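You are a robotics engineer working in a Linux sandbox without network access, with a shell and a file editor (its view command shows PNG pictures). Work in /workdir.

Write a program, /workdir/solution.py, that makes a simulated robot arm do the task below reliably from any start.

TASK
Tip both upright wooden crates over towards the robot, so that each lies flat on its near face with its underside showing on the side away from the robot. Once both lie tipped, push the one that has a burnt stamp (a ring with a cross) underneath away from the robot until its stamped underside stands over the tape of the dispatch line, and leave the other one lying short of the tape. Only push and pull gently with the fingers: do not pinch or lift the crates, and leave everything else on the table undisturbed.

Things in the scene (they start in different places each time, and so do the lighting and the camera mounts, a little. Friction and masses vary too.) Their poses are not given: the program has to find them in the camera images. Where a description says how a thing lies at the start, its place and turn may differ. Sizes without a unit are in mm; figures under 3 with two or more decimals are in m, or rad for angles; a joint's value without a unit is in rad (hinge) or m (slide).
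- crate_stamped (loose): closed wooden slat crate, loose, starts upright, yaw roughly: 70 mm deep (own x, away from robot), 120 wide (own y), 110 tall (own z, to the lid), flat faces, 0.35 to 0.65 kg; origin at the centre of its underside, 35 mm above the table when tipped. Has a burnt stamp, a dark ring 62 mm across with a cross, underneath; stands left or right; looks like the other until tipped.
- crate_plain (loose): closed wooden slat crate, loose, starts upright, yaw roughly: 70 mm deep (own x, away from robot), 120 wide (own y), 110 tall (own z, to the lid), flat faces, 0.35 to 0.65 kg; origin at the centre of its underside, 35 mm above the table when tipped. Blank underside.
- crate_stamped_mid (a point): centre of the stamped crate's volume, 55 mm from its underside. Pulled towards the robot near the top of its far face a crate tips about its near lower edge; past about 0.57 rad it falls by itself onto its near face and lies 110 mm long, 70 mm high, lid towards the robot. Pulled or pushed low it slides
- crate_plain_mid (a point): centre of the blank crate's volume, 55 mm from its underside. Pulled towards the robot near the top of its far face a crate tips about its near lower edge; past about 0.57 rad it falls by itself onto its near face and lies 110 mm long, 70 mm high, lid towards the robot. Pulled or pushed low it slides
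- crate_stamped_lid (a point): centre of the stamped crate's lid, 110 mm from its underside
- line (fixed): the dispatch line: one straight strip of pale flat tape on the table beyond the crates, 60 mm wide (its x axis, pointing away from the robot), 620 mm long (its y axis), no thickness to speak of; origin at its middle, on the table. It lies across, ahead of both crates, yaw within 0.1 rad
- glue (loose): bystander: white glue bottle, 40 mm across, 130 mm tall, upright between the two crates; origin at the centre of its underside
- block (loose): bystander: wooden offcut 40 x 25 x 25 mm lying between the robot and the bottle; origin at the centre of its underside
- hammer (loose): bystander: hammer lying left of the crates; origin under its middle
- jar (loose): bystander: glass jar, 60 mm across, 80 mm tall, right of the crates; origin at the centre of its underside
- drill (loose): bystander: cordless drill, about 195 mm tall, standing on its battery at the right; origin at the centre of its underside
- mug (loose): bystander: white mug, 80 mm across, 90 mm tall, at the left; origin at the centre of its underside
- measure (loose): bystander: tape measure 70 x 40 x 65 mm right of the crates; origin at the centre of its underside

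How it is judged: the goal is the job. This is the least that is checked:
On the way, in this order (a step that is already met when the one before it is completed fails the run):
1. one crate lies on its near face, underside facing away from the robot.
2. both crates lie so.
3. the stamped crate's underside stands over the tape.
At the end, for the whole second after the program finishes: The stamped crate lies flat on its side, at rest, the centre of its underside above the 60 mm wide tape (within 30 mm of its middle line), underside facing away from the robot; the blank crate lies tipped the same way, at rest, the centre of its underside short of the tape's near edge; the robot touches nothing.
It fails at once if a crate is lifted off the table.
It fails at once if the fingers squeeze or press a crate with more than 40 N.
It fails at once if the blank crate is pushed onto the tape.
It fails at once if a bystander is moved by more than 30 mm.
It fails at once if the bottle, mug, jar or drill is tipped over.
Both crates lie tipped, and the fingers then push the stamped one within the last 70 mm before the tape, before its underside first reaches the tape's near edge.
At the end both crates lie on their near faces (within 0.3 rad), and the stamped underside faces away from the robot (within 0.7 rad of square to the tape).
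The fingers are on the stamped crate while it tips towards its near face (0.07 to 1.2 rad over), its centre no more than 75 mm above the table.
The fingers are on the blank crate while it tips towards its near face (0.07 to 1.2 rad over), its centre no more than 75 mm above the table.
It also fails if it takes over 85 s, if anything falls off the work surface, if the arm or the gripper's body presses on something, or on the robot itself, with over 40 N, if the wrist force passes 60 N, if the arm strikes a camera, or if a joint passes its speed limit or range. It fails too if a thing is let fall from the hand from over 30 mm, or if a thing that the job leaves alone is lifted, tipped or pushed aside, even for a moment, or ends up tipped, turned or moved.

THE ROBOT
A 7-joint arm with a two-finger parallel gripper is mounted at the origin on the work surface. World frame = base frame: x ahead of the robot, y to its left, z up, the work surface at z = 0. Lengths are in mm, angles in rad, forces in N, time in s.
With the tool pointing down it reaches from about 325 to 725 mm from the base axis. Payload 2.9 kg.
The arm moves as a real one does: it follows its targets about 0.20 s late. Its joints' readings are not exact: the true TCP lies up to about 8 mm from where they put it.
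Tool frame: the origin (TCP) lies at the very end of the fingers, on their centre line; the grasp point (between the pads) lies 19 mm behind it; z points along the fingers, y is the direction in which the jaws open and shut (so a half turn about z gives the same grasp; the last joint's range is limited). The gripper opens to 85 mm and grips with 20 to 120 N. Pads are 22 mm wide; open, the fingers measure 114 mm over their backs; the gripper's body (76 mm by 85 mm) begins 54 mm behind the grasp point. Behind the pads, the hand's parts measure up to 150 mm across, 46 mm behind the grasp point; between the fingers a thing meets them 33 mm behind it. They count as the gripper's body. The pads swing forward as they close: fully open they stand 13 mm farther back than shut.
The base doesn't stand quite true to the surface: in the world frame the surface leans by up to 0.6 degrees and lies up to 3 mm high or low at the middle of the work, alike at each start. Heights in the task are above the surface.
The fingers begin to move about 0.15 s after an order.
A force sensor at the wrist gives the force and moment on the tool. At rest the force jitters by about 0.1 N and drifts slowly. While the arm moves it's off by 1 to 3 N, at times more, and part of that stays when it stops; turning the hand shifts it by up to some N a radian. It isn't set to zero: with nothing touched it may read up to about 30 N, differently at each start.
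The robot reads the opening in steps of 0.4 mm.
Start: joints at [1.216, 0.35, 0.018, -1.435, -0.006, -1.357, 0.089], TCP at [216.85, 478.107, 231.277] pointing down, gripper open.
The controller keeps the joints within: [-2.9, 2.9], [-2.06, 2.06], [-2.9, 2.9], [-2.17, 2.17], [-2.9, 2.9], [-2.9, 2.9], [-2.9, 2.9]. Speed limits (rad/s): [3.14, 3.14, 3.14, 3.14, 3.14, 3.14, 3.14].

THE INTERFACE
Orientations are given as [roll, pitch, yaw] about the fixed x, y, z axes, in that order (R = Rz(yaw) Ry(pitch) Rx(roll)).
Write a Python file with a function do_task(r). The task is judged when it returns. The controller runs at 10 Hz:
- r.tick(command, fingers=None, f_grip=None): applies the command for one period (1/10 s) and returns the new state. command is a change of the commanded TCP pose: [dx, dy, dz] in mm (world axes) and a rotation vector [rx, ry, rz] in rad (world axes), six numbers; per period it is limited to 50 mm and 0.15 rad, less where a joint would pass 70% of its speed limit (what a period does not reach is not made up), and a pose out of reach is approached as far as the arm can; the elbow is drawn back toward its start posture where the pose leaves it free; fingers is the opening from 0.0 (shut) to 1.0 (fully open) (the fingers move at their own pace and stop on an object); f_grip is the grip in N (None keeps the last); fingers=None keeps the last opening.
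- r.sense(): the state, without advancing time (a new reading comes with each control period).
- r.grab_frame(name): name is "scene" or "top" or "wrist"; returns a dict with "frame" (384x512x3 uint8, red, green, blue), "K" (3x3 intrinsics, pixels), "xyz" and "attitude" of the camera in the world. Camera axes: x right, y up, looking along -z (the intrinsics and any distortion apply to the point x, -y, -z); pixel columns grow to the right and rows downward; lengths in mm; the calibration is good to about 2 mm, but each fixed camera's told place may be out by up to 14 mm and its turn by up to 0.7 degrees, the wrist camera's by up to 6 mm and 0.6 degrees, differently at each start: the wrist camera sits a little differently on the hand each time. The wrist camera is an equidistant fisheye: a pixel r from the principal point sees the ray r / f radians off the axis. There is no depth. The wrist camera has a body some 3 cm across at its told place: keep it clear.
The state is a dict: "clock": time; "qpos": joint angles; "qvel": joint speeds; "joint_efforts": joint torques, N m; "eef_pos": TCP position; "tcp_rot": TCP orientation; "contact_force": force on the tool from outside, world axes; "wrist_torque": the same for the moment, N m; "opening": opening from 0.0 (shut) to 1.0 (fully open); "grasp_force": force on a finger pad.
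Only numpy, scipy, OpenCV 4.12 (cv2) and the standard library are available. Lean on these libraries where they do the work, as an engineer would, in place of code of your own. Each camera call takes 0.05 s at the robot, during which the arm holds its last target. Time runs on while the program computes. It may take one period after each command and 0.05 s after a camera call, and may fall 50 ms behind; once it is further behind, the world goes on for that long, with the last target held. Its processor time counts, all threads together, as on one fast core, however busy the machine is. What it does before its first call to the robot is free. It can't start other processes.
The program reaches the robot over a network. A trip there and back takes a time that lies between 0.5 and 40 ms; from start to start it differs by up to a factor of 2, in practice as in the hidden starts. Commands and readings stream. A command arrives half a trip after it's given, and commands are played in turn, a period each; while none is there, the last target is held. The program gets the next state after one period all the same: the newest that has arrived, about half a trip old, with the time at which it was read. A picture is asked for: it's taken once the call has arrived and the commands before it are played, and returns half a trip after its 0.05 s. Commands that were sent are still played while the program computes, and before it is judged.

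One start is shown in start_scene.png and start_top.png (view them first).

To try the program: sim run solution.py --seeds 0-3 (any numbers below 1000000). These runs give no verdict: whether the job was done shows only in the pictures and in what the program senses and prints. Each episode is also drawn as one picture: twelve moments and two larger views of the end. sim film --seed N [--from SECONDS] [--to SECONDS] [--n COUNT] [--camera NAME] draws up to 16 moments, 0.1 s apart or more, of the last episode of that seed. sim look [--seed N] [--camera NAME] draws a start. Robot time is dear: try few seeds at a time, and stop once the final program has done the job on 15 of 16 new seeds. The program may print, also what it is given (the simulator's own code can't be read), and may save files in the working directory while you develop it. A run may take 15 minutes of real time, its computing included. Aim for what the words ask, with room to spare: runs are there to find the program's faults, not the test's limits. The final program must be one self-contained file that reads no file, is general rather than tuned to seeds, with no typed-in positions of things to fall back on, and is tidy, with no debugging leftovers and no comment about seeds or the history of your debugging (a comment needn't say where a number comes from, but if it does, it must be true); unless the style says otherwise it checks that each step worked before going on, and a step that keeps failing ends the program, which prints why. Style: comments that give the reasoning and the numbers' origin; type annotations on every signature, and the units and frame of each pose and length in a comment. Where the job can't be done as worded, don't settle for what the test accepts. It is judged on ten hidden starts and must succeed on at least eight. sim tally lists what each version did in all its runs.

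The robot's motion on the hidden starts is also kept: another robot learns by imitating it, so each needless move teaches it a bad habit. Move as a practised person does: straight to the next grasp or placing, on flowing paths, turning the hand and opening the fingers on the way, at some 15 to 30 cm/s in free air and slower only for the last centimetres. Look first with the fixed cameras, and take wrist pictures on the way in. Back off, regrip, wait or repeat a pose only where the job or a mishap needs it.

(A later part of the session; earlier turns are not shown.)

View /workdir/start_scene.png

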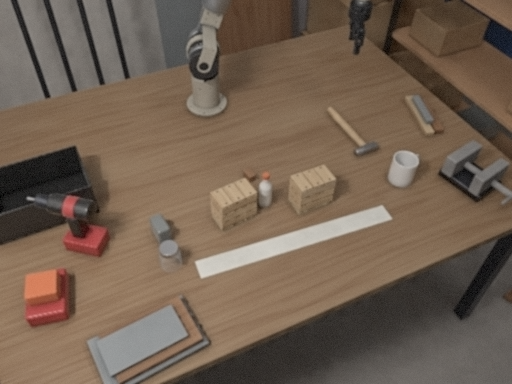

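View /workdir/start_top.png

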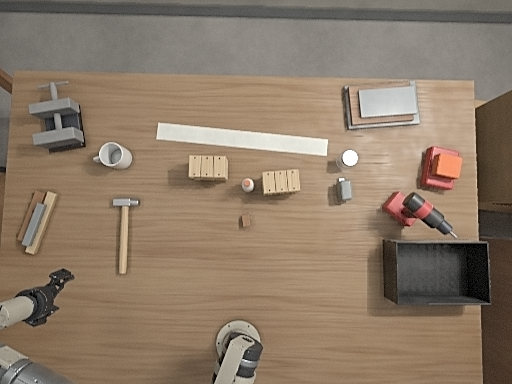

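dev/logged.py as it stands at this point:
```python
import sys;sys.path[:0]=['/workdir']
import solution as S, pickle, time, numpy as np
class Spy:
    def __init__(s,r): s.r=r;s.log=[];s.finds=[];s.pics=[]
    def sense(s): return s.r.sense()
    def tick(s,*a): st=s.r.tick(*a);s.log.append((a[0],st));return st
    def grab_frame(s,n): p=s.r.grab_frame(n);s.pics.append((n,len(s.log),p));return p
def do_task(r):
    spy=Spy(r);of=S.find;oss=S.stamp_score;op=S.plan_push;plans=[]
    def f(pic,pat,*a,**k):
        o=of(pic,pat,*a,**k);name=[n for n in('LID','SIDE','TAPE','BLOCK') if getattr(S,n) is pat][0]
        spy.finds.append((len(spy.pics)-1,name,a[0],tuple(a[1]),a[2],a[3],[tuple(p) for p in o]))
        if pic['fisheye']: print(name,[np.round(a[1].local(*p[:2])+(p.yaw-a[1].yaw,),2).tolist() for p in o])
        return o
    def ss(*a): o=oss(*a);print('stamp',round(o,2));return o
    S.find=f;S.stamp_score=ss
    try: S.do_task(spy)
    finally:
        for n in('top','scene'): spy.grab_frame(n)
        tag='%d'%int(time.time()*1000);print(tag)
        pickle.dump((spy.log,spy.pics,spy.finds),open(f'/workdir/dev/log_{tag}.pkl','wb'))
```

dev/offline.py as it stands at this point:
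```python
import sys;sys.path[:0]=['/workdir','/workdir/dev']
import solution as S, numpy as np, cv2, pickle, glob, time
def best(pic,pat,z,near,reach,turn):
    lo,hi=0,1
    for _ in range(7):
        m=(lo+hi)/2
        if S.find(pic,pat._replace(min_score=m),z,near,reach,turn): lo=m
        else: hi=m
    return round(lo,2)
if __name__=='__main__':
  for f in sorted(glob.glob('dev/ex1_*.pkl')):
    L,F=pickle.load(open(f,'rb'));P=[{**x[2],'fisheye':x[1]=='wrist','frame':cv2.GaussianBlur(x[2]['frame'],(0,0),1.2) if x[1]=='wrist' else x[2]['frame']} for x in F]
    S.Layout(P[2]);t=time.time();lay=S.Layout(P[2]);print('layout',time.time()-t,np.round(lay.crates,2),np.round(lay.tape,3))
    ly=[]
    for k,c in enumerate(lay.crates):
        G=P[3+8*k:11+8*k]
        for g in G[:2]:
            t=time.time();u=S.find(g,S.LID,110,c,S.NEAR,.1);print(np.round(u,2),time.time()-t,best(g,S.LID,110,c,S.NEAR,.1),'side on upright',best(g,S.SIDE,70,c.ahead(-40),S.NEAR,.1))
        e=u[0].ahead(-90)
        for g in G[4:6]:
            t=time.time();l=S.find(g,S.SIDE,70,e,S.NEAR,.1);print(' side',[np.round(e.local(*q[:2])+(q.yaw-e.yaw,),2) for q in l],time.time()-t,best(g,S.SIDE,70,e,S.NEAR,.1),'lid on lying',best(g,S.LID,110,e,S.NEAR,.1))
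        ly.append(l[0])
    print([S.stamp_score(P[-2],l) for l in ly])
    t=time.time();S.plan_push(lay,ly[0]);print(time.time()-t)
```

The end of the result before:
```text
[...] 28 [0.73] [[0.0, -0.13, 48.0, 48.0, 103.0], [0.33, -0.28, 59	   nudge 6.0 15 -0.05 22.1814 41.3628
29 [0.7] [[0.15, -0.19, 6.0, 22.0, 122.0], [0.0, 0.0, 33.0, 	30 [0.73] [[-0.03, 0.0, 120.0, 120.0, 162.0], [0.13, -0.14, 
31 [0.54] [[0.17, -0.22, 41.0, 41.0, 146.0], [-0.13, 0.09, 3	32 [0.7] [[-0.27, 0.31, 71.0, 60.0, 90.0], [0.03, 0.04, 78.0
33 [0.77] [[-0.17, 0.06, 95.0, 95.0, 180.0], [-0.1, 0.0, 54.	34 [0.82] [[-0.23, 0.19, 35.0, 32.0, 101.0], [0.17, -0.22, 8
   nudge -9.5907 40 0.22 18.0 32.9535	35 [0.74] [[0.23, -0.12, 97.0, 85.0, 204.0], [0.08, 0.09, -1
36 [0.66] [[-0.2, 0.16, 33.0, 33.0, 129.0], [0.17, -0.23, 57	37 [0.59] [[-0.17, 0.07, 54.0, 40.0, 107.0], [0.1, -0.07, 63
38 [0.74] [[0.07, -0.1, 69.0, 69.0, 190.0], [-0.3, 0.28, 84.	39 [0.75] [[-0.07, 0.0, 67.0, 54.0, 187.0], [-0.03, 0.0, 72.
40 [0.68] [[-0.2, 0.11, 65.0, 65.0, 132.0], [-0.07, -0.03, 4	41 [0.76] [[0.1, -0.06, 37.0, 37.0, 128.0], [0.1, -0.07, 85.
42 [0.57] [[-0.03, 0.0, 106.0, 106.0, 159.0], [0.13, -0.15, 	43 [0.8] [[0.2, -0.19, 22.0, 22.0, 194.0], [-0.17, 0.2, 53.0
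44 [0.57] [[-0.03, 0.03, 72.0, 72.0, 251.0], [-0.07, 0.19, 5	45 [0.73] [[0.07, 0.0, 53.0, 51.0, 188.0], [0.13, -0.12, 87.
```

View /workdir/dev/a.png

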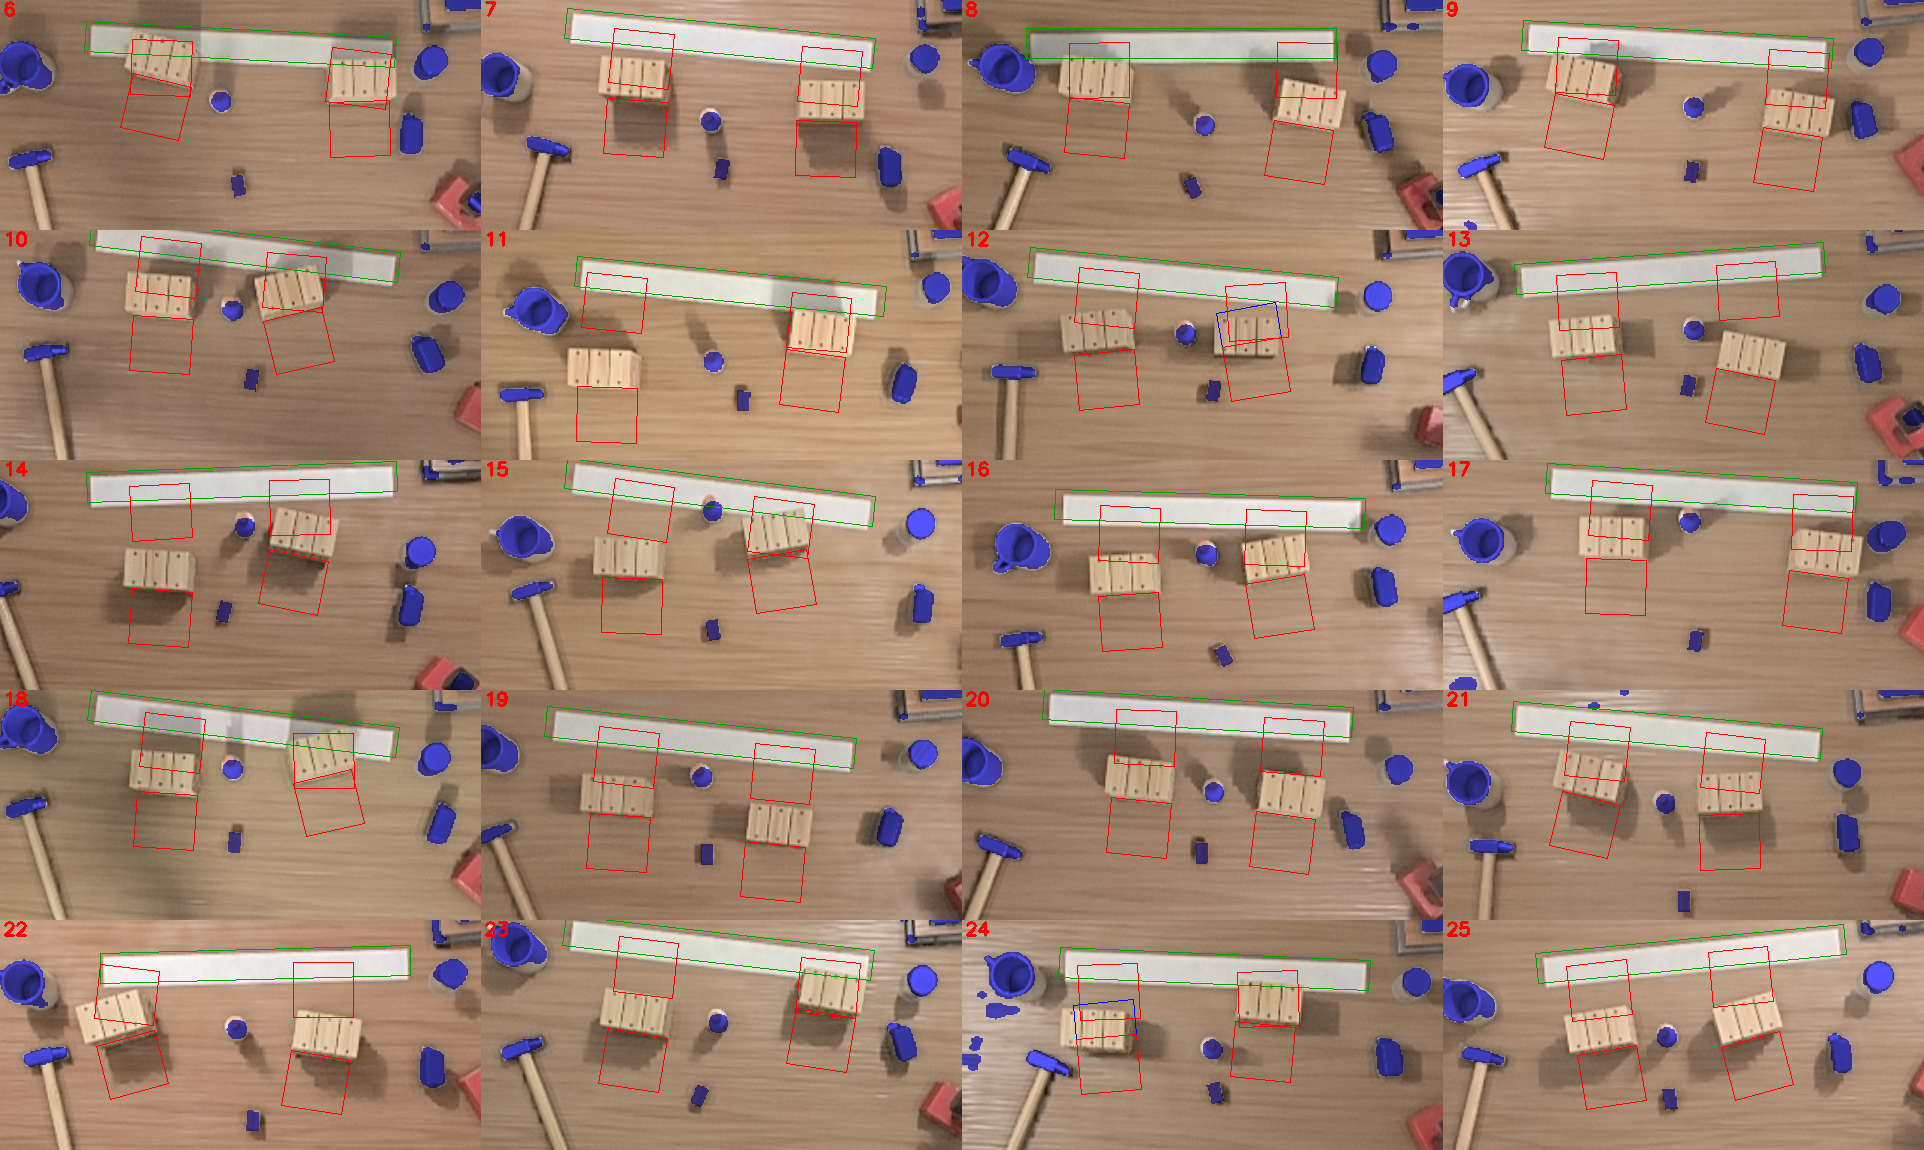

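```bash
cd /workdir; sim run dev/logged.py --seeds 0-1; sim run dev/logged.py --seeds 35
```

```text
seed 0: ran (15.88 s, 0.25 s of it while the program computed)
  peaks (forces smoothed over 0.04 s; joint_speed as a share of its limit): {'wrist_N': 8.99, 'joint_speed': 0.28}
  printed:
    LID [[-10.0, -14.0, 0.0]]
    SIDE [[-4.0, -2.0, 0.02]]
    LID [[-16.0, -6.0, 0.0]]
    SIDE [[-2.0, 0.0, 0.0]]
    stamp 0.24
    stamp 0.77
    SIDE [[0.0, 0.0, 0.0]]
    SIDE [[-8.0, 2.0, 0.0]]
    Done: the right crate bears the stamp; its underside is -8 mm from the tape's middle line.
    1799220610826
seed 1: ran (15.48 s, 0.27 s of it while the program computed)
  peaks (forces smoothed over 0.04 s; joint_speed as a share of its limit): {'wrist_N': 8.56, 'joint_speed': 0.35}
  printed:
    LID [[2.0, -22.0, 0.0]]
    SIDE [[-2.0, -0.0, 0.0]]
    LID [[8.0, -20.0, 0.0]]
    SIDE [[-2.0, -2.0, 0.0]]
    stamp 0.29
    stamp 0.91
    SIDE [[0.0, 0.0, 0.0]]
    SIDE [[-8.0, -0.0, 0.0]]
    Done: the right crate bears the stamp; its underside is -8 mm from the tape's middle line.
    1799220610291
seed 0 drawn, picture: /workdir/pics/film_6_0.png
seed 1 drawn, picture: /workdir/pics/film_6_1.png
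2 run
seed 35: ran (19.04 s, 0.23 s of it while the program computed)
  peaks (forces smoothed over 0.04 s; joint_speed as a share of its limit): {'wrist_N': 6.76, 'joint_speed': 0.32}
  printed:
    LID [[-4.0, -8.0, 0.0]]
    SIDE [[-2.0, 2.0, -0.02]]
    LID [[-8.0, -2.0, 0.0]]
    LID [[-8.0, -0.0, 0.0]]
    LID [[-8.0, -0.0, 0.0]]
    SIDE [[-2.0, 0.0, 0.0]]
    stamp 0.75
    stamp 0.34
    SIDE [[-2.0, -2.0, 0.0]]
    SIDE [[22.0, -8.0, 0.0]]
    Done: the left crate bears the stamp; its underside is +22 mm from the tape's middle line.
    1799220638985
seed 35 drawn, picture: /workdir/pics/film_7_35.png
1 run
```

View /workdir/pics/film_7_35.png

```bash
cd /workdir; sim tally | tail -3; cat > dev/show.py <<'E'
from offline import *
fs=sorted(glob.glob('dev/log_*.pkl'))[-int(sys.argv[1]):]
rows=[]
for f in fs:
    log,pics,finds=pickle.load(open(f,'rb'))
    ims=[p['frame'][...,::-1] for n,k,p in pics if n=='wrist']
    ims=ims[-6:]+[pics[-1][2]['frame'][...,::-1],pics[-2][2]['frame'][...,::-1]]
    rows+=[np.hstack(ims[:4]),np.hstack(ims[4:])]
    o=[]
    for i,name,z,near,reach,turn,res in finds:
        n,k,p=pics[i]
        if n=='wrist':
            p={**p,'fisheye':True,'frame':cv2.GaussianBlur(p['frame'],(0,0),1.2)}
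            o.append((name,best(p,getattr(S,name),z,S.Pose(*near),reach,turn)))
    print(f,o)
cv2.imwrite('dev/a.png',np.vstack(rows))
E
python3 dev/show.py 3; python3 - <<'E'
import pickle,glob,numpy as np
np.set_printoptions(suppress=True,linewidth=150)
log,pics,finds=pickle.load(open(sorted(glob.glob('dev/log_*.pkl'))[-1],'rb'))
p=np.array([216.85,478.107,231.277]);f0=log[0][1]['contact_force'];pk={k:n for n,k,_ in pics}
for i,(c,s) in enumerate(log):
    p=p+c[:3]
    if i>55: print(round(s['clock'],2),pk.get(i,''),p.round(),s['eef_pos'].round(),round(np.linalg.norm(c[:3])*10),(s['contact_force']-f0).round(1),round(s['grasp_force'],1),round(s['qpos'][3],2))
E
```

View /workdir/dev/a.png

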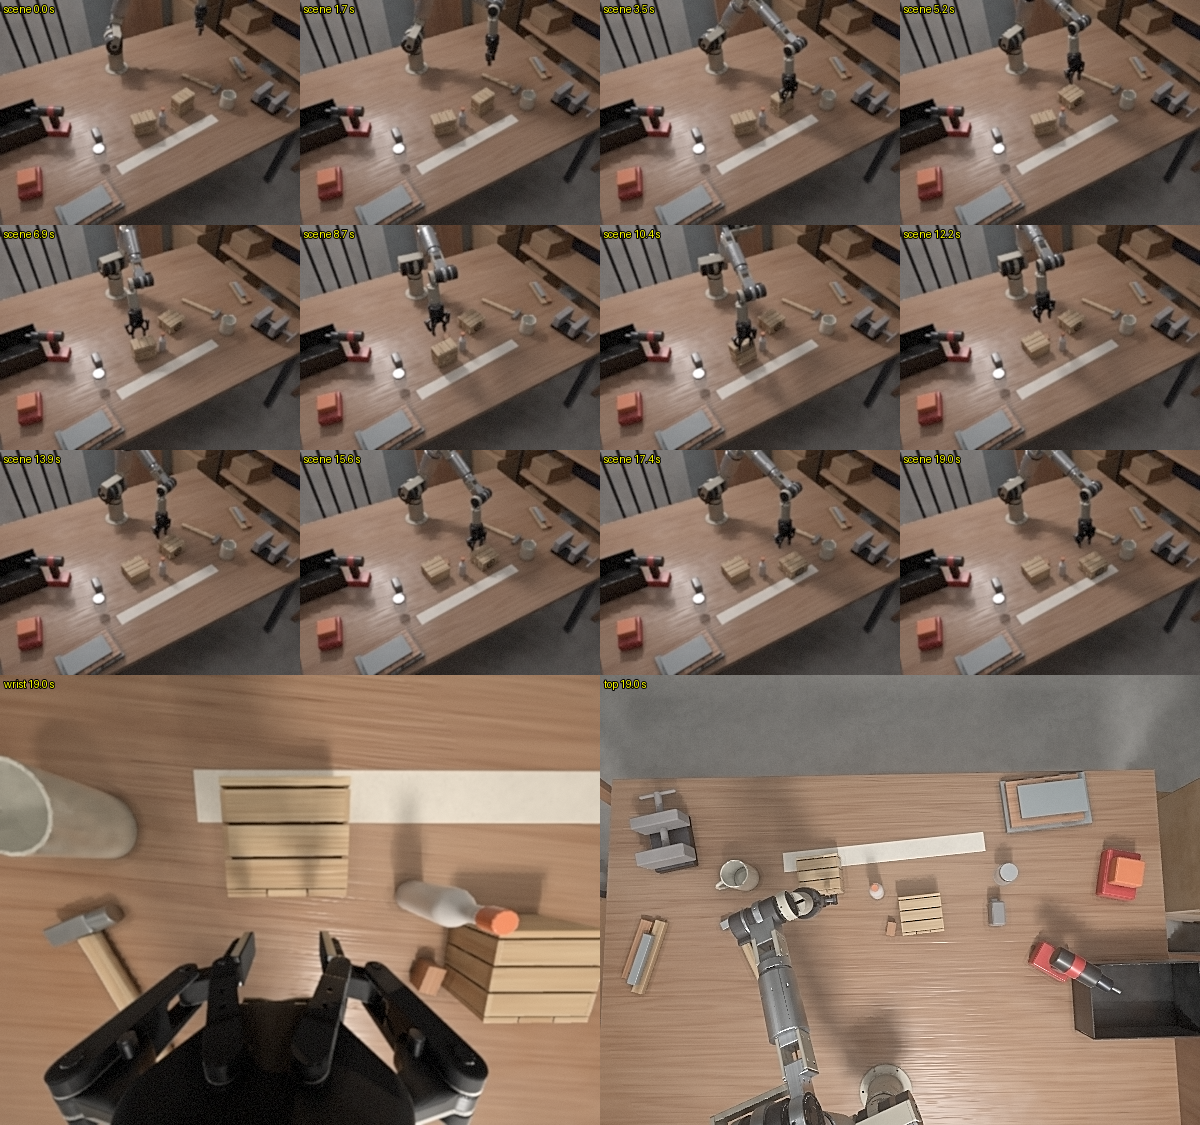

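```text
version 2, dev/ex1.py: 2 runs, on seeds 0-1; peak wrist force 4 N, highest fall 3 mm, largest shift of a thing to be left alone 0 mm
version 3, dev/logged.py: 3 runs, on seeds 0-1,35; peak wrist force 9 N, highest fall 3 mm, largest shift of a thing to be left alone 0 mm
The program as it stands hasn't run.
dev/log_1799220610291.pkl [('LID', 0.87), ('SIDE', 0.55), ('LID', 0.82), ('SIDE', 0.53), ('SIDE', 0.65), ('SIDE', 0.56)]
dev/log_1799220610826.pkl [('LID', 0.64), ('SIDE', 0.53), ('LID', 0.54), ('SIDE', 0.55), ('SIDE', 0.71), ('SIDE', 0.54)]
dev/log_1799220638985.pkl [('LID', 0.77), ('SIDE', 0.47), ('LID', 0.75), ('LID', 0.47), ('LID', 0.62), ('SIDE', 0.44), ('SIDE', 0.71), ('SIDE', 0.38)]
6.28  [498. -86. 112.] [503. -71. 155.] 199 [-0.8 -0.6 -1.3] 0.0 -1.85
6.38  [498. -86.  94.] [501. -83. 139.] 177 [-1.5 -0.3 -0.7] 0.0 -1.87
6.48  [498. -86.  79.] [500. -87. 121.] 155 [-1.8  0.7  0.1] 0.0 -1.9
6.58  [498. -86.  64.] [500. -87. 104.] 155 [-0.7  0.4 -0.5] 0.0 -1.92
6.68  [501. -87.  53.] [500. -88.  88.] 107 [-0.4 -0.7 -2.3] 0.0 -1.94
6.78  [507. -87.  48.] [500. -88.  73.] 75 [-0.8  0.8 -1.7] 0.0 -1.95
6.88  [514. -89.  48.] [502. -89.  62.] 81 [-1.   0.3 -0.9] 0.0 -1.96
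6.98  [522. -92.  48.] [503. -88.  52.] 80 [-2.1  0.4 -1.9] 0.0 -1.95
7.08  [529. -96.  48.] [511. -88.  49.] 81 [-1.4 -1.  -0.3] 0.0 -1.94
7.18  [ 536. -100.   48.] [521. -89.  49.] 82 [ 0.5  0.7 -0.8] 0.0 -1.92
7.28  [ 543. -104.   48.] [526. -93.  48.] 82 [-6.1  1.5  2.8] 2.4 -1.9
7.38  [ 550. -108.   48.] [533. -97.  47.] 82 [-5.7  1.5  3.2] 2.4 -1.88
7.48  [ 555. -111.   48.] [ 540. -101.   47.] 55 [-5.7  1.6  2.7] 2.5 -1.86
7.58  [ 558. -112.   48.] [ 546. -105.   47.] 27 [-4.3  0.2  1.8] 2.0 -1.84
7.68  [ 558. -112.   48.] [ 551. -108.   47.] 0 [-4.   1.2  2. ] 1.7 -1.82
7.78  [ 553. -112.   53.] [ 554. -110.   47.] 67 [-3.6  1.  -0.3] 1.4 -1.81
7.88  [ 548. -113.   65.] [ 555. -110.   48.] 133 [-1.6  0.7 -1.3] 0.7 -1.81
7.98  [ 542. -113.   85.] [ 552. -111.   51.] 201 [-1.2 -0.2 -0.4] 0.0 -1.81
8.08  [ 542. -113.  106.] [ 549. -111.   62.] 214 [-0.3 -0.4 -0.6] 0.0 -1.8
8.18  [ 543. -113.  127.] [ 545. -113.   79.] 214 [-0.6  0.1 -0.1] 0.0 -1.78
8.28  [ 545. -113.  149.] [ 544. -113.   98.] 215 [-2.1 -1.2 -0.7] 0.0 -1.75
8.47 wrist [ 553. -112.  163.] [ 546. -113.  134.] 166 [-0.9 -0.4 -0.4] 0.0 -1.64
8.57  [ 568. -111.  170.] [ 548. -113.  148.] 164 [-1.4 -0.3 -0.9] 0.0 -1.6
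8.78 wrist [ 588. -109.  170.] [ 564. -110.  167.] 200 [-0.5  0.   0.8] 0.0 -1.49
8.88  [ 607. -107.  169.] [ 573. -108.  171.] 194 [-1.9 -0.7 -0.8] 0.0 -1.45
8.97  [ 626. -106.  166.] [ 587. -107.  172.] 186 [-2.2 -0.1 -0.5] 0.0 -1.4
9.07  [ 642. -104.  159.] [ 604. -106.  171.] 181 [-0.6 -0.3  0.1] 0.0 -1.34
9.18  [ 654. -103.  146.] [ 622. -104.  168.] 171 [-1.  -0.2  0.4] 0.0 -1.29
9.28  [ 660. -103.  131.] [ 638. -103.  161.] 161 [0.2 0.3 0.4] 0.0 -1.24
9.38  [ 661. -103.  116.] [ 648. -101.  150.] 154 [-2.1 -0.1 -0.3] 0.0 -1.21
9.47  [ 661. -103.  102.] [ 656. -101.  136.] 140 [-1.  -0.   0.6] 0.0 -1.2
9.57  [ 659. -103.   93.] [ 662. -102.  123.] 97 [-0.5 -0.4 -0.1] 0.0 -1.21
9.68  [ 653. -104.   88.] [ 662. -103.  110.] 72 [-0.6 -0.4 -1.4] 0.0 -1.22
9.78  [ 645. -104.   89.] [ 659. -103.   99.] 80 [-0.7  0.3 -0.9] 0.0 -1.24
9.88  [ 638. -105.   91.] [ 654. -102.   90.] 79 [-1.3  0.2 -0.5] 0.0 -1.27
9.97  [ 631. -105.   95.] [ 646. -103.   86.] 81 [ 0.   1.7 -0.9] 1.0 -1.29
10.07  [ 624. -106.   99.] [ 641. -104.   90.] 82 [1.5 1.2 0.1] 0.8 -1.32
10.18  [ 616. -107.  103.] [ 634. -105.   94.] 82 [ 0.8  0.6 -0.3] 0.7 -1.34
10.28  [ 609. -107.  106.] [ 626. -106.   98.] 82 [-0.1 -0.2 -0.5] 0.5 -1.36
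10.38  [ 601. -108.  108.] [ 618. -107.  102.] 82 [ 0.1  0.1 -0.3] 0.4 -1.39
10.47  [ 593. -109.  110.] [ 611. -108.  105.] 82 [-0.2  0.1 -0.4] 0.3 -1.41
10.57  [ 585. -109.  111.] [ 603. -108.  108.] 82 [-0.6 -0.2 -0.5] 0.2 -1.43
10.68  [ 576. -110.  112.] [ 594. -109.  110.] 82 [-1.2  0.4 -0.7] 0.1 -1.46
10.78  [ 568. -111.  112.] [ 586. -109.  111.] 82 [-0.1 -0.  -0.8] 0.0 -1.48
10.88  [ 560. -111.  112.] [ 578. -110.  112.] 82 [-0.8  0.7 -1. ] 0.0 -1.51
10.97  [ 552. -112.  116.] [ 570. -111.  112.] 87 [-0.1 -0.3 -0.5] 0.0 -1.53
11.07  [ 546. -112.  125.] [ 562. -111.  113.] 109 [-1.2  0.1 -0.6] 0.0 -1.56
11.18  [ 543. -113.  139.] [ 555. -112.  117.] 151 [-0.3  0.2 -1.2] 0.0 -1.57
11.28  [ 541. -113.  155.] [ 550. -112.  125.] 153 [-0.4  0.6 -1.3] 0.0 -1.58
11.38  [ 541. -113.  165.] [ 544. -112.  136.] 103 [-1.1  0.9  0.1] 0.0 -1.58
11.66 scene [ 536. -106.  170.] [ 540. -113.  161.] 96 [-0.5 -0.2 -0.5] 0.0 -1.56
11.76  [526. -93. 170.] [ 539. -112.  165.] 162 [-1.8  0.2 -1.2] 0.0 -1.56
11.86  [512. -74. 170.] [ 536. -112.  170.] 243 [ 1.1 -0.4 -0. ] 0.0 -1.56
11.96  [497. -55. 170.] [ 526. -102.  171.] 243 [ 0.9 -1.7 -1.9] 0.0 -1.59
12.06  [482. -35. 170.] [514. -79. 171.] 243 [-0.6 -0.4 -2.5] 0.0 -1.63
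12.16  [468. -16. 170.] [501. -56. 172.] 243 [-0.6  2.4 -1.2] 0.0 -1.67
12.26  [453.   4. 170.] [487. -39. 172.] 243 [-1.8 -0.4 -1.4] 0.0 -1.71
12.36  [438.  23. 170.] [472. -20. 172.] 243 [-0.4  0.  -1.4] 0.0 -1.75
12.46  [424.  43. 170.] [458.   0. 172.] 243 [-1.4 -0.5 -1.6] 0.0 -1.79
12.56  [409.  62. 170.] [443.  20. 172.] 243 [ 0.3 -0.8 -0.6] 0.0 -1.82
12.66  [394.  81. 170.] [429.  40. 172.] 243 [-0.6 -1.2 -1.2] 0.0 -1.85
12.76  [380. 101. 170.] [415.  59. 172.] 243 [-0.5 -0.4  2. ] 0.0 -1.88
12.95 wrist [367. 116. 164.] [390.  93. 172.] 204 [-0.2  0.8 -0.1] 0.0 -1.93
13.05  [359. 125. 152.] [381. 102. 170.] 177 [-1.  -0.9  0.2] 0.0 -1.94
13.15  [356. 128. 132.] [371. 113. 164.] 202 [-0.  -0.   0.5] 0.0 -1.96
13.25  [355. 129. 111.] [364. 122. 154.] 210 [-0.3  1.   0.3] 0.0 -1.99
13.35  [354. 130.  92.] [359. 127. 138.] 194 [-1.3  0.5 -0.2] 0.0 -2.02
13.45  [354. 130.  74.] [357. 131. 119.] 177 [-0.8  0.4 -0.8] 0.0 -2.05
13.55  [354. 130.  58.] [356. 132. 100.] 160 [ 0.1  0.4 -1.2] 0.0 -2.07
13.65  [357. 130.  47.] [355. 132.  82.] 110 [-0.2  0.9 -0.1] 0.0 -2.09
13.75  [362. 131.  42.] [356. 132.  67.] 76 [-0.1  0.1 -0.2] 0.0 -2.11
13.85  [370. 133.  42.] [358. 133.  55.] 81 [-0.4  0.  -0.7] 0.0 -2.12
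13.95  [378. 135.  42.] [362. 134.  49.] 81 [-0.2  0.1 -1.2] 0.0 -2.12
14.05  [386. 137.  42.] [369. 135.  46.] 81 [-0.2  0.1  0. ] 0.0 -2.12
14.15  [394. 139.  42.] [375. 135.  43.] 81 [ 0.3 -0.4 -0.9] 0.0 -2.12
14.25  [401. 141.  42.] [380. 135.  41.] 81 [-6.  -0.2  2.2] 2.1 -2.12
14.35  [409. 142.  42.] [388. 137.  41.] 81 [-2.2 -1.  -2.1] 0.8 -2.11
14.45  [417. 144.  42.] [398. 140.  41.] 81 [-2.8 -0.6 -2.3] 0.8 -2.09
14.55  [425. 146.  42.] [407. 143.  42.] 81 [-2.6 -0.6 -2.4] 0.8 -2.06
14.65  [433. 148.  42.] [415. 145.  42.] 81 [-1.8  0.2 -1.3] 0.8 -2.04
14.75  [441. 149.  42.] [423. 146.  42.] 81 [-2.5  0.7 -1.4] 0.8 -2.02
14.85  [449. 151.  42.] [431. 148.  42.] 81 [-2.3 -0.4 -2.1] 0.8 -2.0
14.95  [457. 153.  42.] [439. 149.  42.] 81 [-1.8  0.3 -1.4] 0.8 -1.97
15.05  [465. 154.  42.] [447. 151.  42.] 81 [-2.2 -0.7 -1.6] 0.8 -1.95
15.15  [472. 156.  42.] [455. 152.  42.] 81 [-2.4  0.1 -1.6] 0.8 -1.93
15.25  [480. 157.  42.] [463. 154.  42.] 81 [-2.5  0.2 -1.7] 0.8 -1.9
15.35  [488. 159.  42.] [470. 155.  42.] 81 [-2.7  0.5 -0.9] 0.8 -1.88
15.45  [496. 160.  42.] [478. 157.  42.] 81 [-2.3 -0.6 -0.6] 0.8 -1.85
15.55  [504. 161.  42.] [486. 158.  42.] 81 [-1.3  0.8 -1. ] 0.8 -1.83
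15.65  [512. 163.  42.] [494. 159.  42.] 81 [-2.8  0.7 -1.4] 0.8 -1.81
15.75  [520. 164.  42.] [502. 160.  42.] 81 [-2.4 -0.1 -1.2] 0.8 -1.78
15.85  [528. 165.  42.] [510. 161.  42.] 81 [-2.4  0.2 -0.5] 0.8 -1.76
15.95  [536. 166.  42.] [518. 163.  42.] 81 [-0.9 -0.8 -1.1] 0.8 -1.73
16.05  [544. 168.  42.] [526. 165.  42.] 81 [-2.2  0.6 -1.6] 0.8 -1.71
16.15  [552. 169.  42.] [534. 167.  42.] 81 [-2.8  0.6 -1.4] 0.8 -1.68
16.25  [560. 170.  42.] [542. 168.  42.] 81 [-2.7  1.5 -0.8] 0.8 -1.65
16.35  [565. 171.  42.] [550. 169.  42.] 54 [-2.1  0.2 -1.8] 0.8 -1.63
16.45  [568. 171.  42.] [557. 170.  42.] 27 [-2.5 -0.4 -1.6] 0.8 -1.6
16.55  [568. 171.  42.] [563. 170.  42.] 0 [-2.5  0.8 -1.2] 0.8 -1.59
16.65  [564. 171.  45.] [566. 171.  42.] 48 [-1.5  0.  -1.5] 0.8 -1.58
16.75  [559. 170.  52.] [566. 171.  42.] 94 [-2.4 -0.2 -0.9] 0.8 -1.57
16.85  [552. 170.  65.] [566. 170.  44.] 140 [-0.   0.2 -1.7] 0.2 -1.57
16.95  [550. 169.  80.] [562. 169.  51.] 150 [-0.6  0.1  0.4] 0.0 -1.58
17.05  [549. 169.  95.] [557. 168.  63.] 151 [-0.5  0.7 -0.4] 0.0 -1.59
17.15  [548. 169. 105.] [553. 168.  77.] 101 [-1.4  0.  -0.7] 0.0 -1.59
17.25  [548. 169. 110.] [548. 169.  88.] 50 [-1.8 -0.7 -1.2] 0.0 -1.59
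17.35  [548. 169. 110.] [547. 170.  99.] 0 [-1.1 -0.4 -0.1] 0.0 -1.58
17.45  [548. 169. 110.] [547. 170. 105.] 0 [-1.3  0.4  0.4] 0.0 -1.57
```

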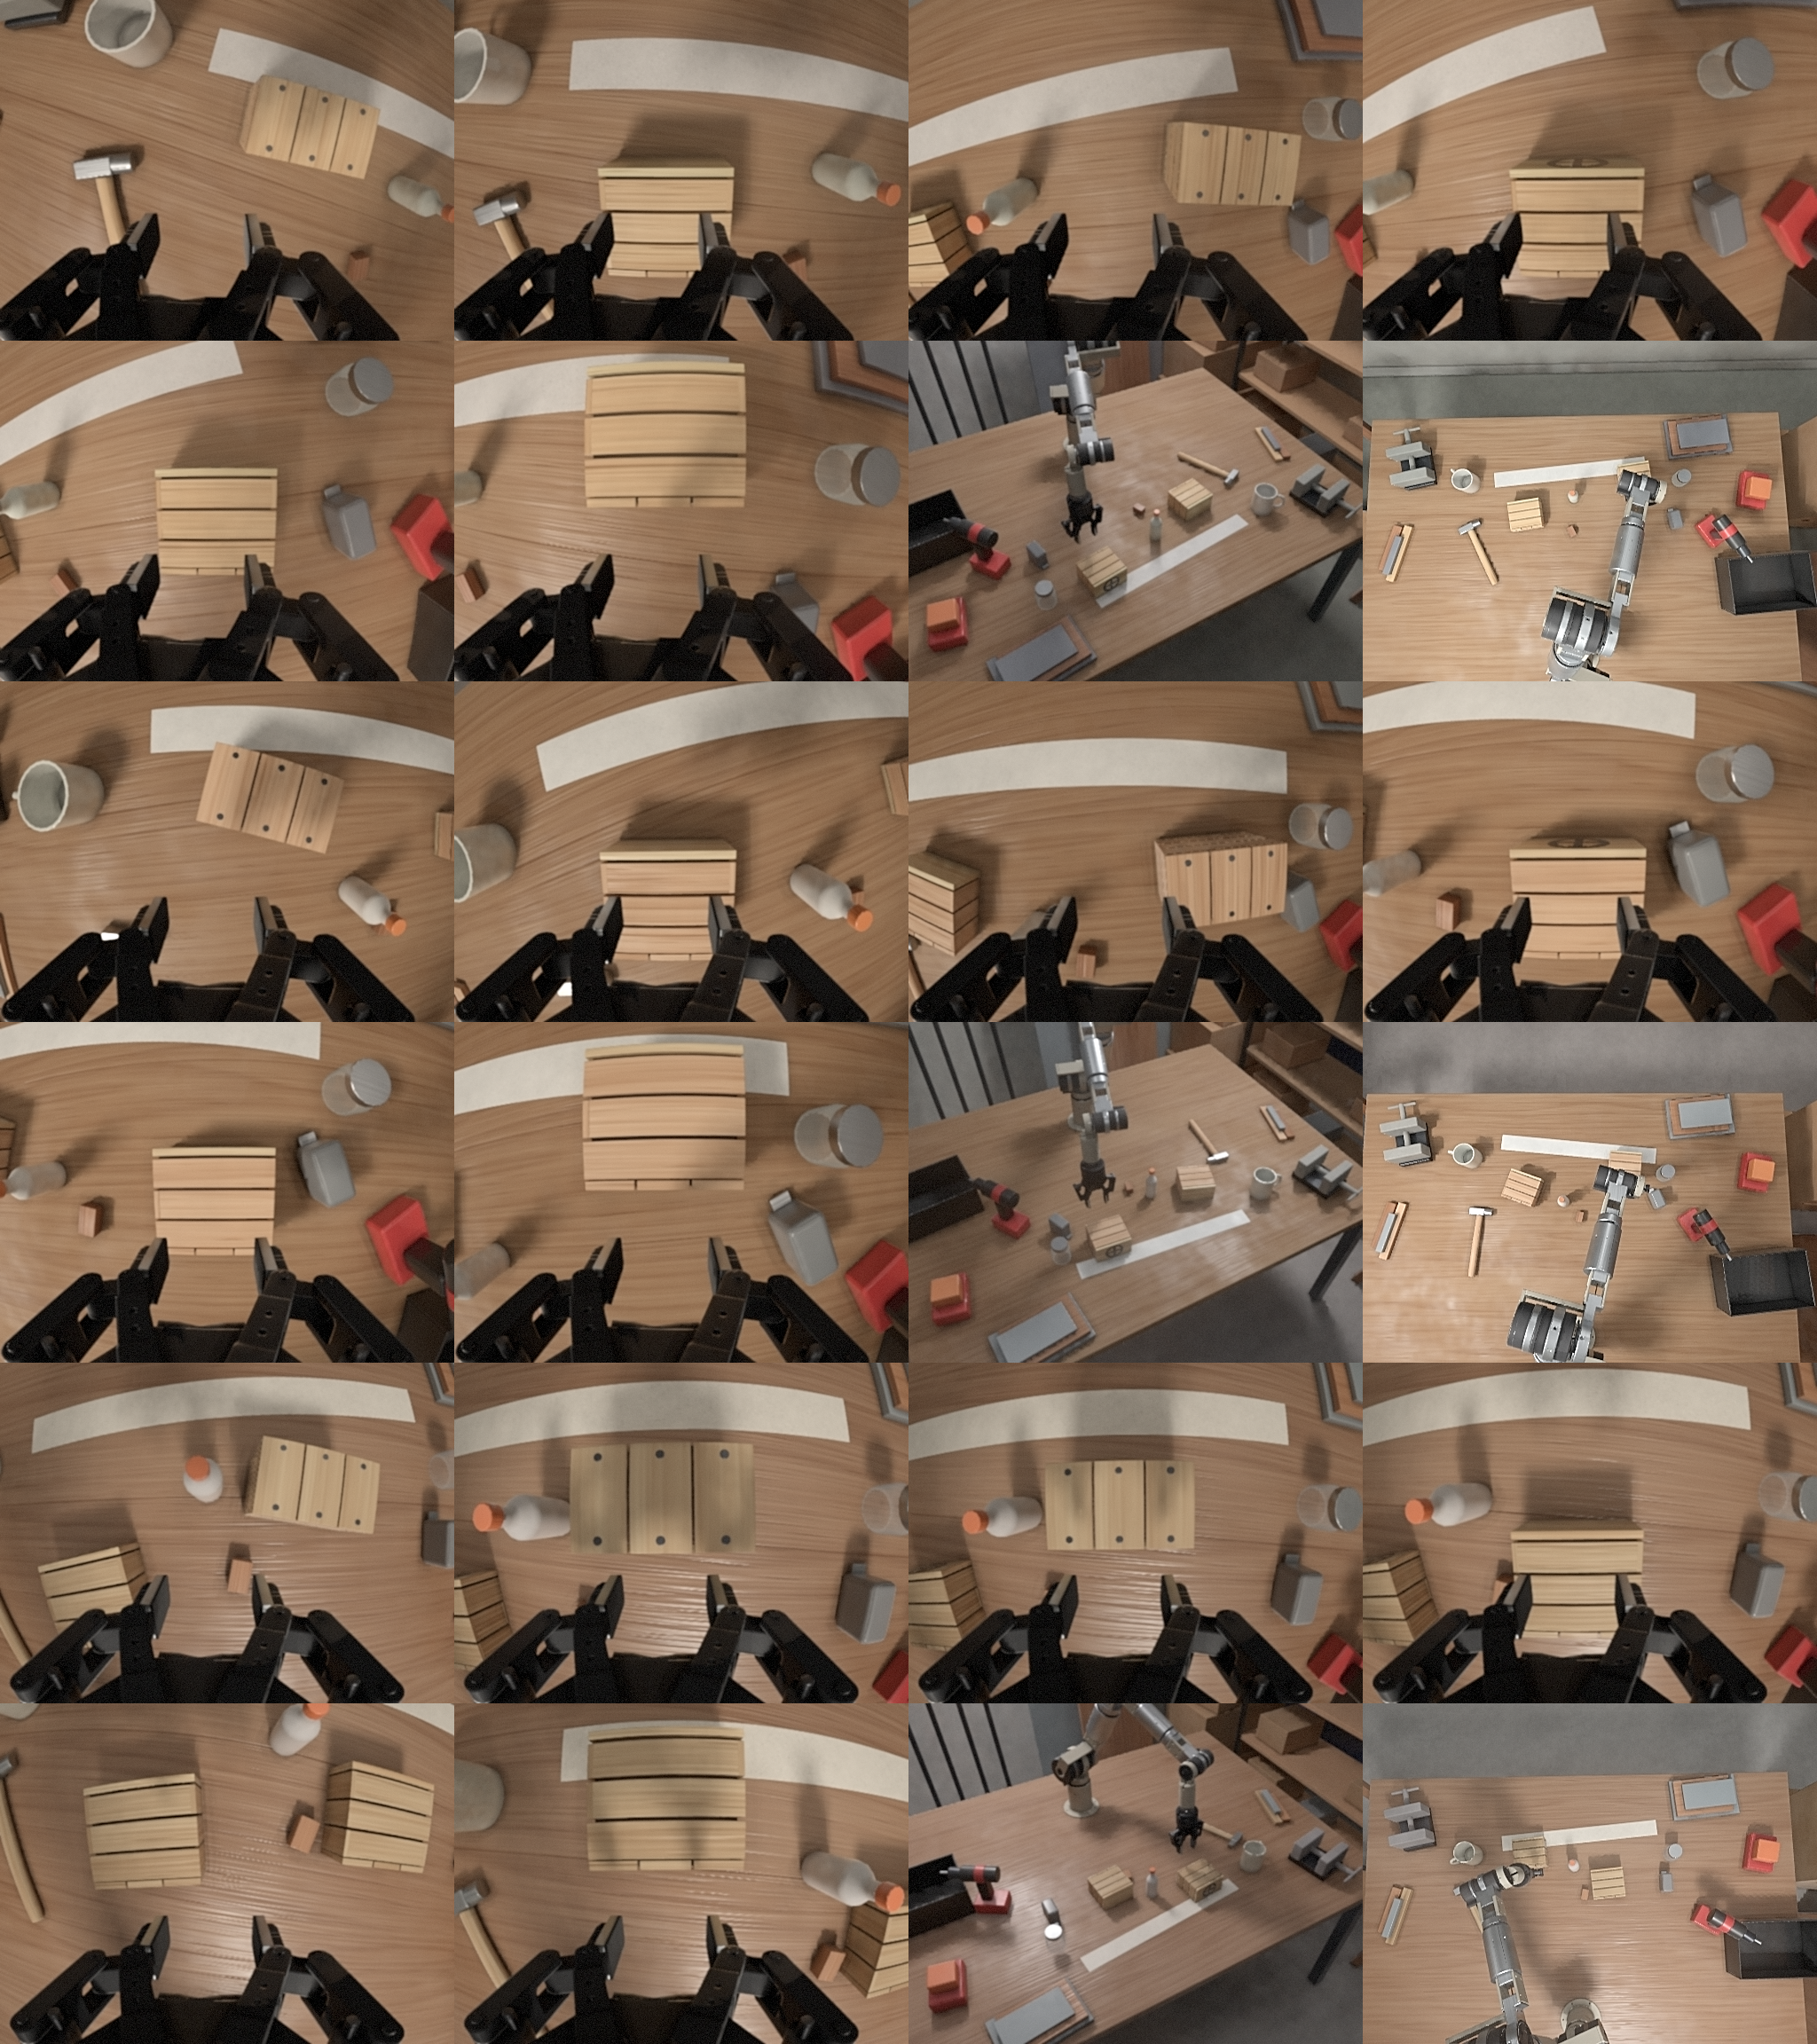

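```bash
cd /workdir; cat > dev/side.py <<'E'
from offline import *
def mk(w,clip):
    def f(image,step):
        rgb=image.astype('f4');level=np.log(np.maximum(rgb[...,1]-w*rgb[...,2],0)+30*(1-w)+3)
        return np.clip(level-cv2.GaussianBlur(level,(0,0),5/step),-clip,clip)
    return f
def ds(u,v):
    gaps=S.stroke(abs(u)-15.8,1.6)+S.stroke(abs(u)-47.3,1.6)+S.stroke(abs(v)-20,1.6)*(u<-49)
    face=np.clip(.5+np.minimum(55-abs(u),60-abs(v))/3,0,1)
    level=(face*(1-1.2*gaps)).astype('f4');return np.clip(level-cv2.GaussianBlur(level,(0,0),2.5),-.25,.25)
def sc(p,pat,near,reach):
    u,v=S.grid(np.add(pat.half,reach),2.);im=pat.feature(S.resample(p,*near.world(u,v),70.),2.)
    return np.array([cv2.matchTemplate(im,t,cv2.TM_CCOEFF_NORMED) for _,t in S.templates(pat,.1)]).max((0,2))
D=[]
for f in sorted(glob.glob('dev/log_*.pkl')):
    log,pics,finds=pickle.load(open(f,'rb'))
    for i,name,z,near,reach,turn,res in finds:
        n,k,p=pics[i]
        if n=='wrist': D.append((name,{**p,'fisheye':True,'frame':cv2.GaussianBlur(p['frame'],(0,0),1.2)},S.Pose(*near)))
for w in(0,.6,.75,.9):
  for clip in(.08,.15,.3):
    pat=S.SIDE._replace(feature=mk(w,clip),draw=ds);T=[];M=[];N=[]
    for name,p,near in D:
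        if name=='SIDE':
            s=sc(p,pat,near,(46,46));t=s[16:29].max();T.append(t);M.append(t-max(s[:14].max(),s[31:].max()))
        else: N.append(sc(p,pat,near.ahead(-40),(46,46)).max())
    print(w,clip,'true min %.2f mean %.2f  margin min %.2f mean %.2f neg %.2f'%(min(T),np.mean(T),min(M),np.mean(M),max(N)))
E
python3 dev/side.py
cat > dev/truth.py <<'E'
from offline import *
for f in sorted(glob.glob('dev/log_*.pkl'))[-int(sys.argv[1]):]:
    log,pics,finds=pickle.load(open(f,'rb'))
    sc={**pics[-1][2],'fisheye':False};before={**[p for n,k,p in pics if n=='scene'][0],'fisheye':False}
    tape=S.find(before,S.TAPE._replace(min_score=.3),0,S.Pose(700,0,0),(120,120),.13)[0]
    c=S.find(sc,S.SIDE._replace(min_score=.2),70,S.Pose(*finds[-1][3]),(60,60),.15)[0]
    F=np.array([s['contact_force']-log[0][1]['contact_force'] for _,s in log]);n=np.linalg.norm(F,axis=1)
    print(f,np.round(tape.local(*c.world(55,0))),round(c.yaw-tape.yaw,2),'peak',F[n.argmax()].round(1),log[n.argmax()][1]['eef_pos'].round(),'elbow',np.round([min(s['qpos'][3] for _,s in log),max(s['qpos'][3] for _,s in log)],2))
E
python3 dev/truth.py 3
```

```text
0 0.08 true min 0.34 mean 0.55  margin min -0.03 mean 0.12 neg 0.27
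0 0.15 true min 0.33 mean 0.53  margin min -0.07 mean 0.09 neg 0.28
0 0.3 true min 0.34 mean 0.50  margin min -0.09 mean 0.06 neg 0.28
0.6 0.08 true min 0.39 mean 0.57  margin min -0.02 mean 0.12 neg 0.28
0.6 0.15 true min 0.38 mean 0.54  margin min -0.06 mean 0.09 neg 0.28
0.6 0.3 true min 0.36 mean 0.50  margin min -0.05 mean 0.07 neg 0.28
0.75 0.08 true min 0.43 mean 0.57  margin min -0.01 mean 0.12 neg 0.29
0.75 0.15 true min 0.40 mean 0.55  margin min -0.04 mean 0.10 neg 0.28
0.75 0.3 true min 0.35 mean 0.50  margin min -0.02 mean 0.07 neg 0.28
0.9 0.08 true min 0.41 mean 0.56  margin min 0.04 mean 0.12 neg 0.30
0.9 0.15 true min 0.37 mean 0.53  margin min 0.04 mean 0.10 neg 0.31
0.9 0.3 true min 0.32 mean 0.48  margin min -0.01 mean 0.07 neg 0.31
dev/log_1799220610291.pkl [  -6. -252.] 0.03 peak [-8.1  2.3  4. ] [ 480. -219.   42.] elbow [-1.82 -0.89]
dev/log_1799220610826.pkl [  -9. -184.] -0.0 peak [-6.7 -0.2  5.8] [ 419. -193.   42.] elbow [-1.99 -0.92]
dev/log_1799220638985.pkl [ -3. 193.] 0.0 peak [-6.1  1.5  2.8] [526. -93.  48.] elbow [-2.12 -1.2 ]
```

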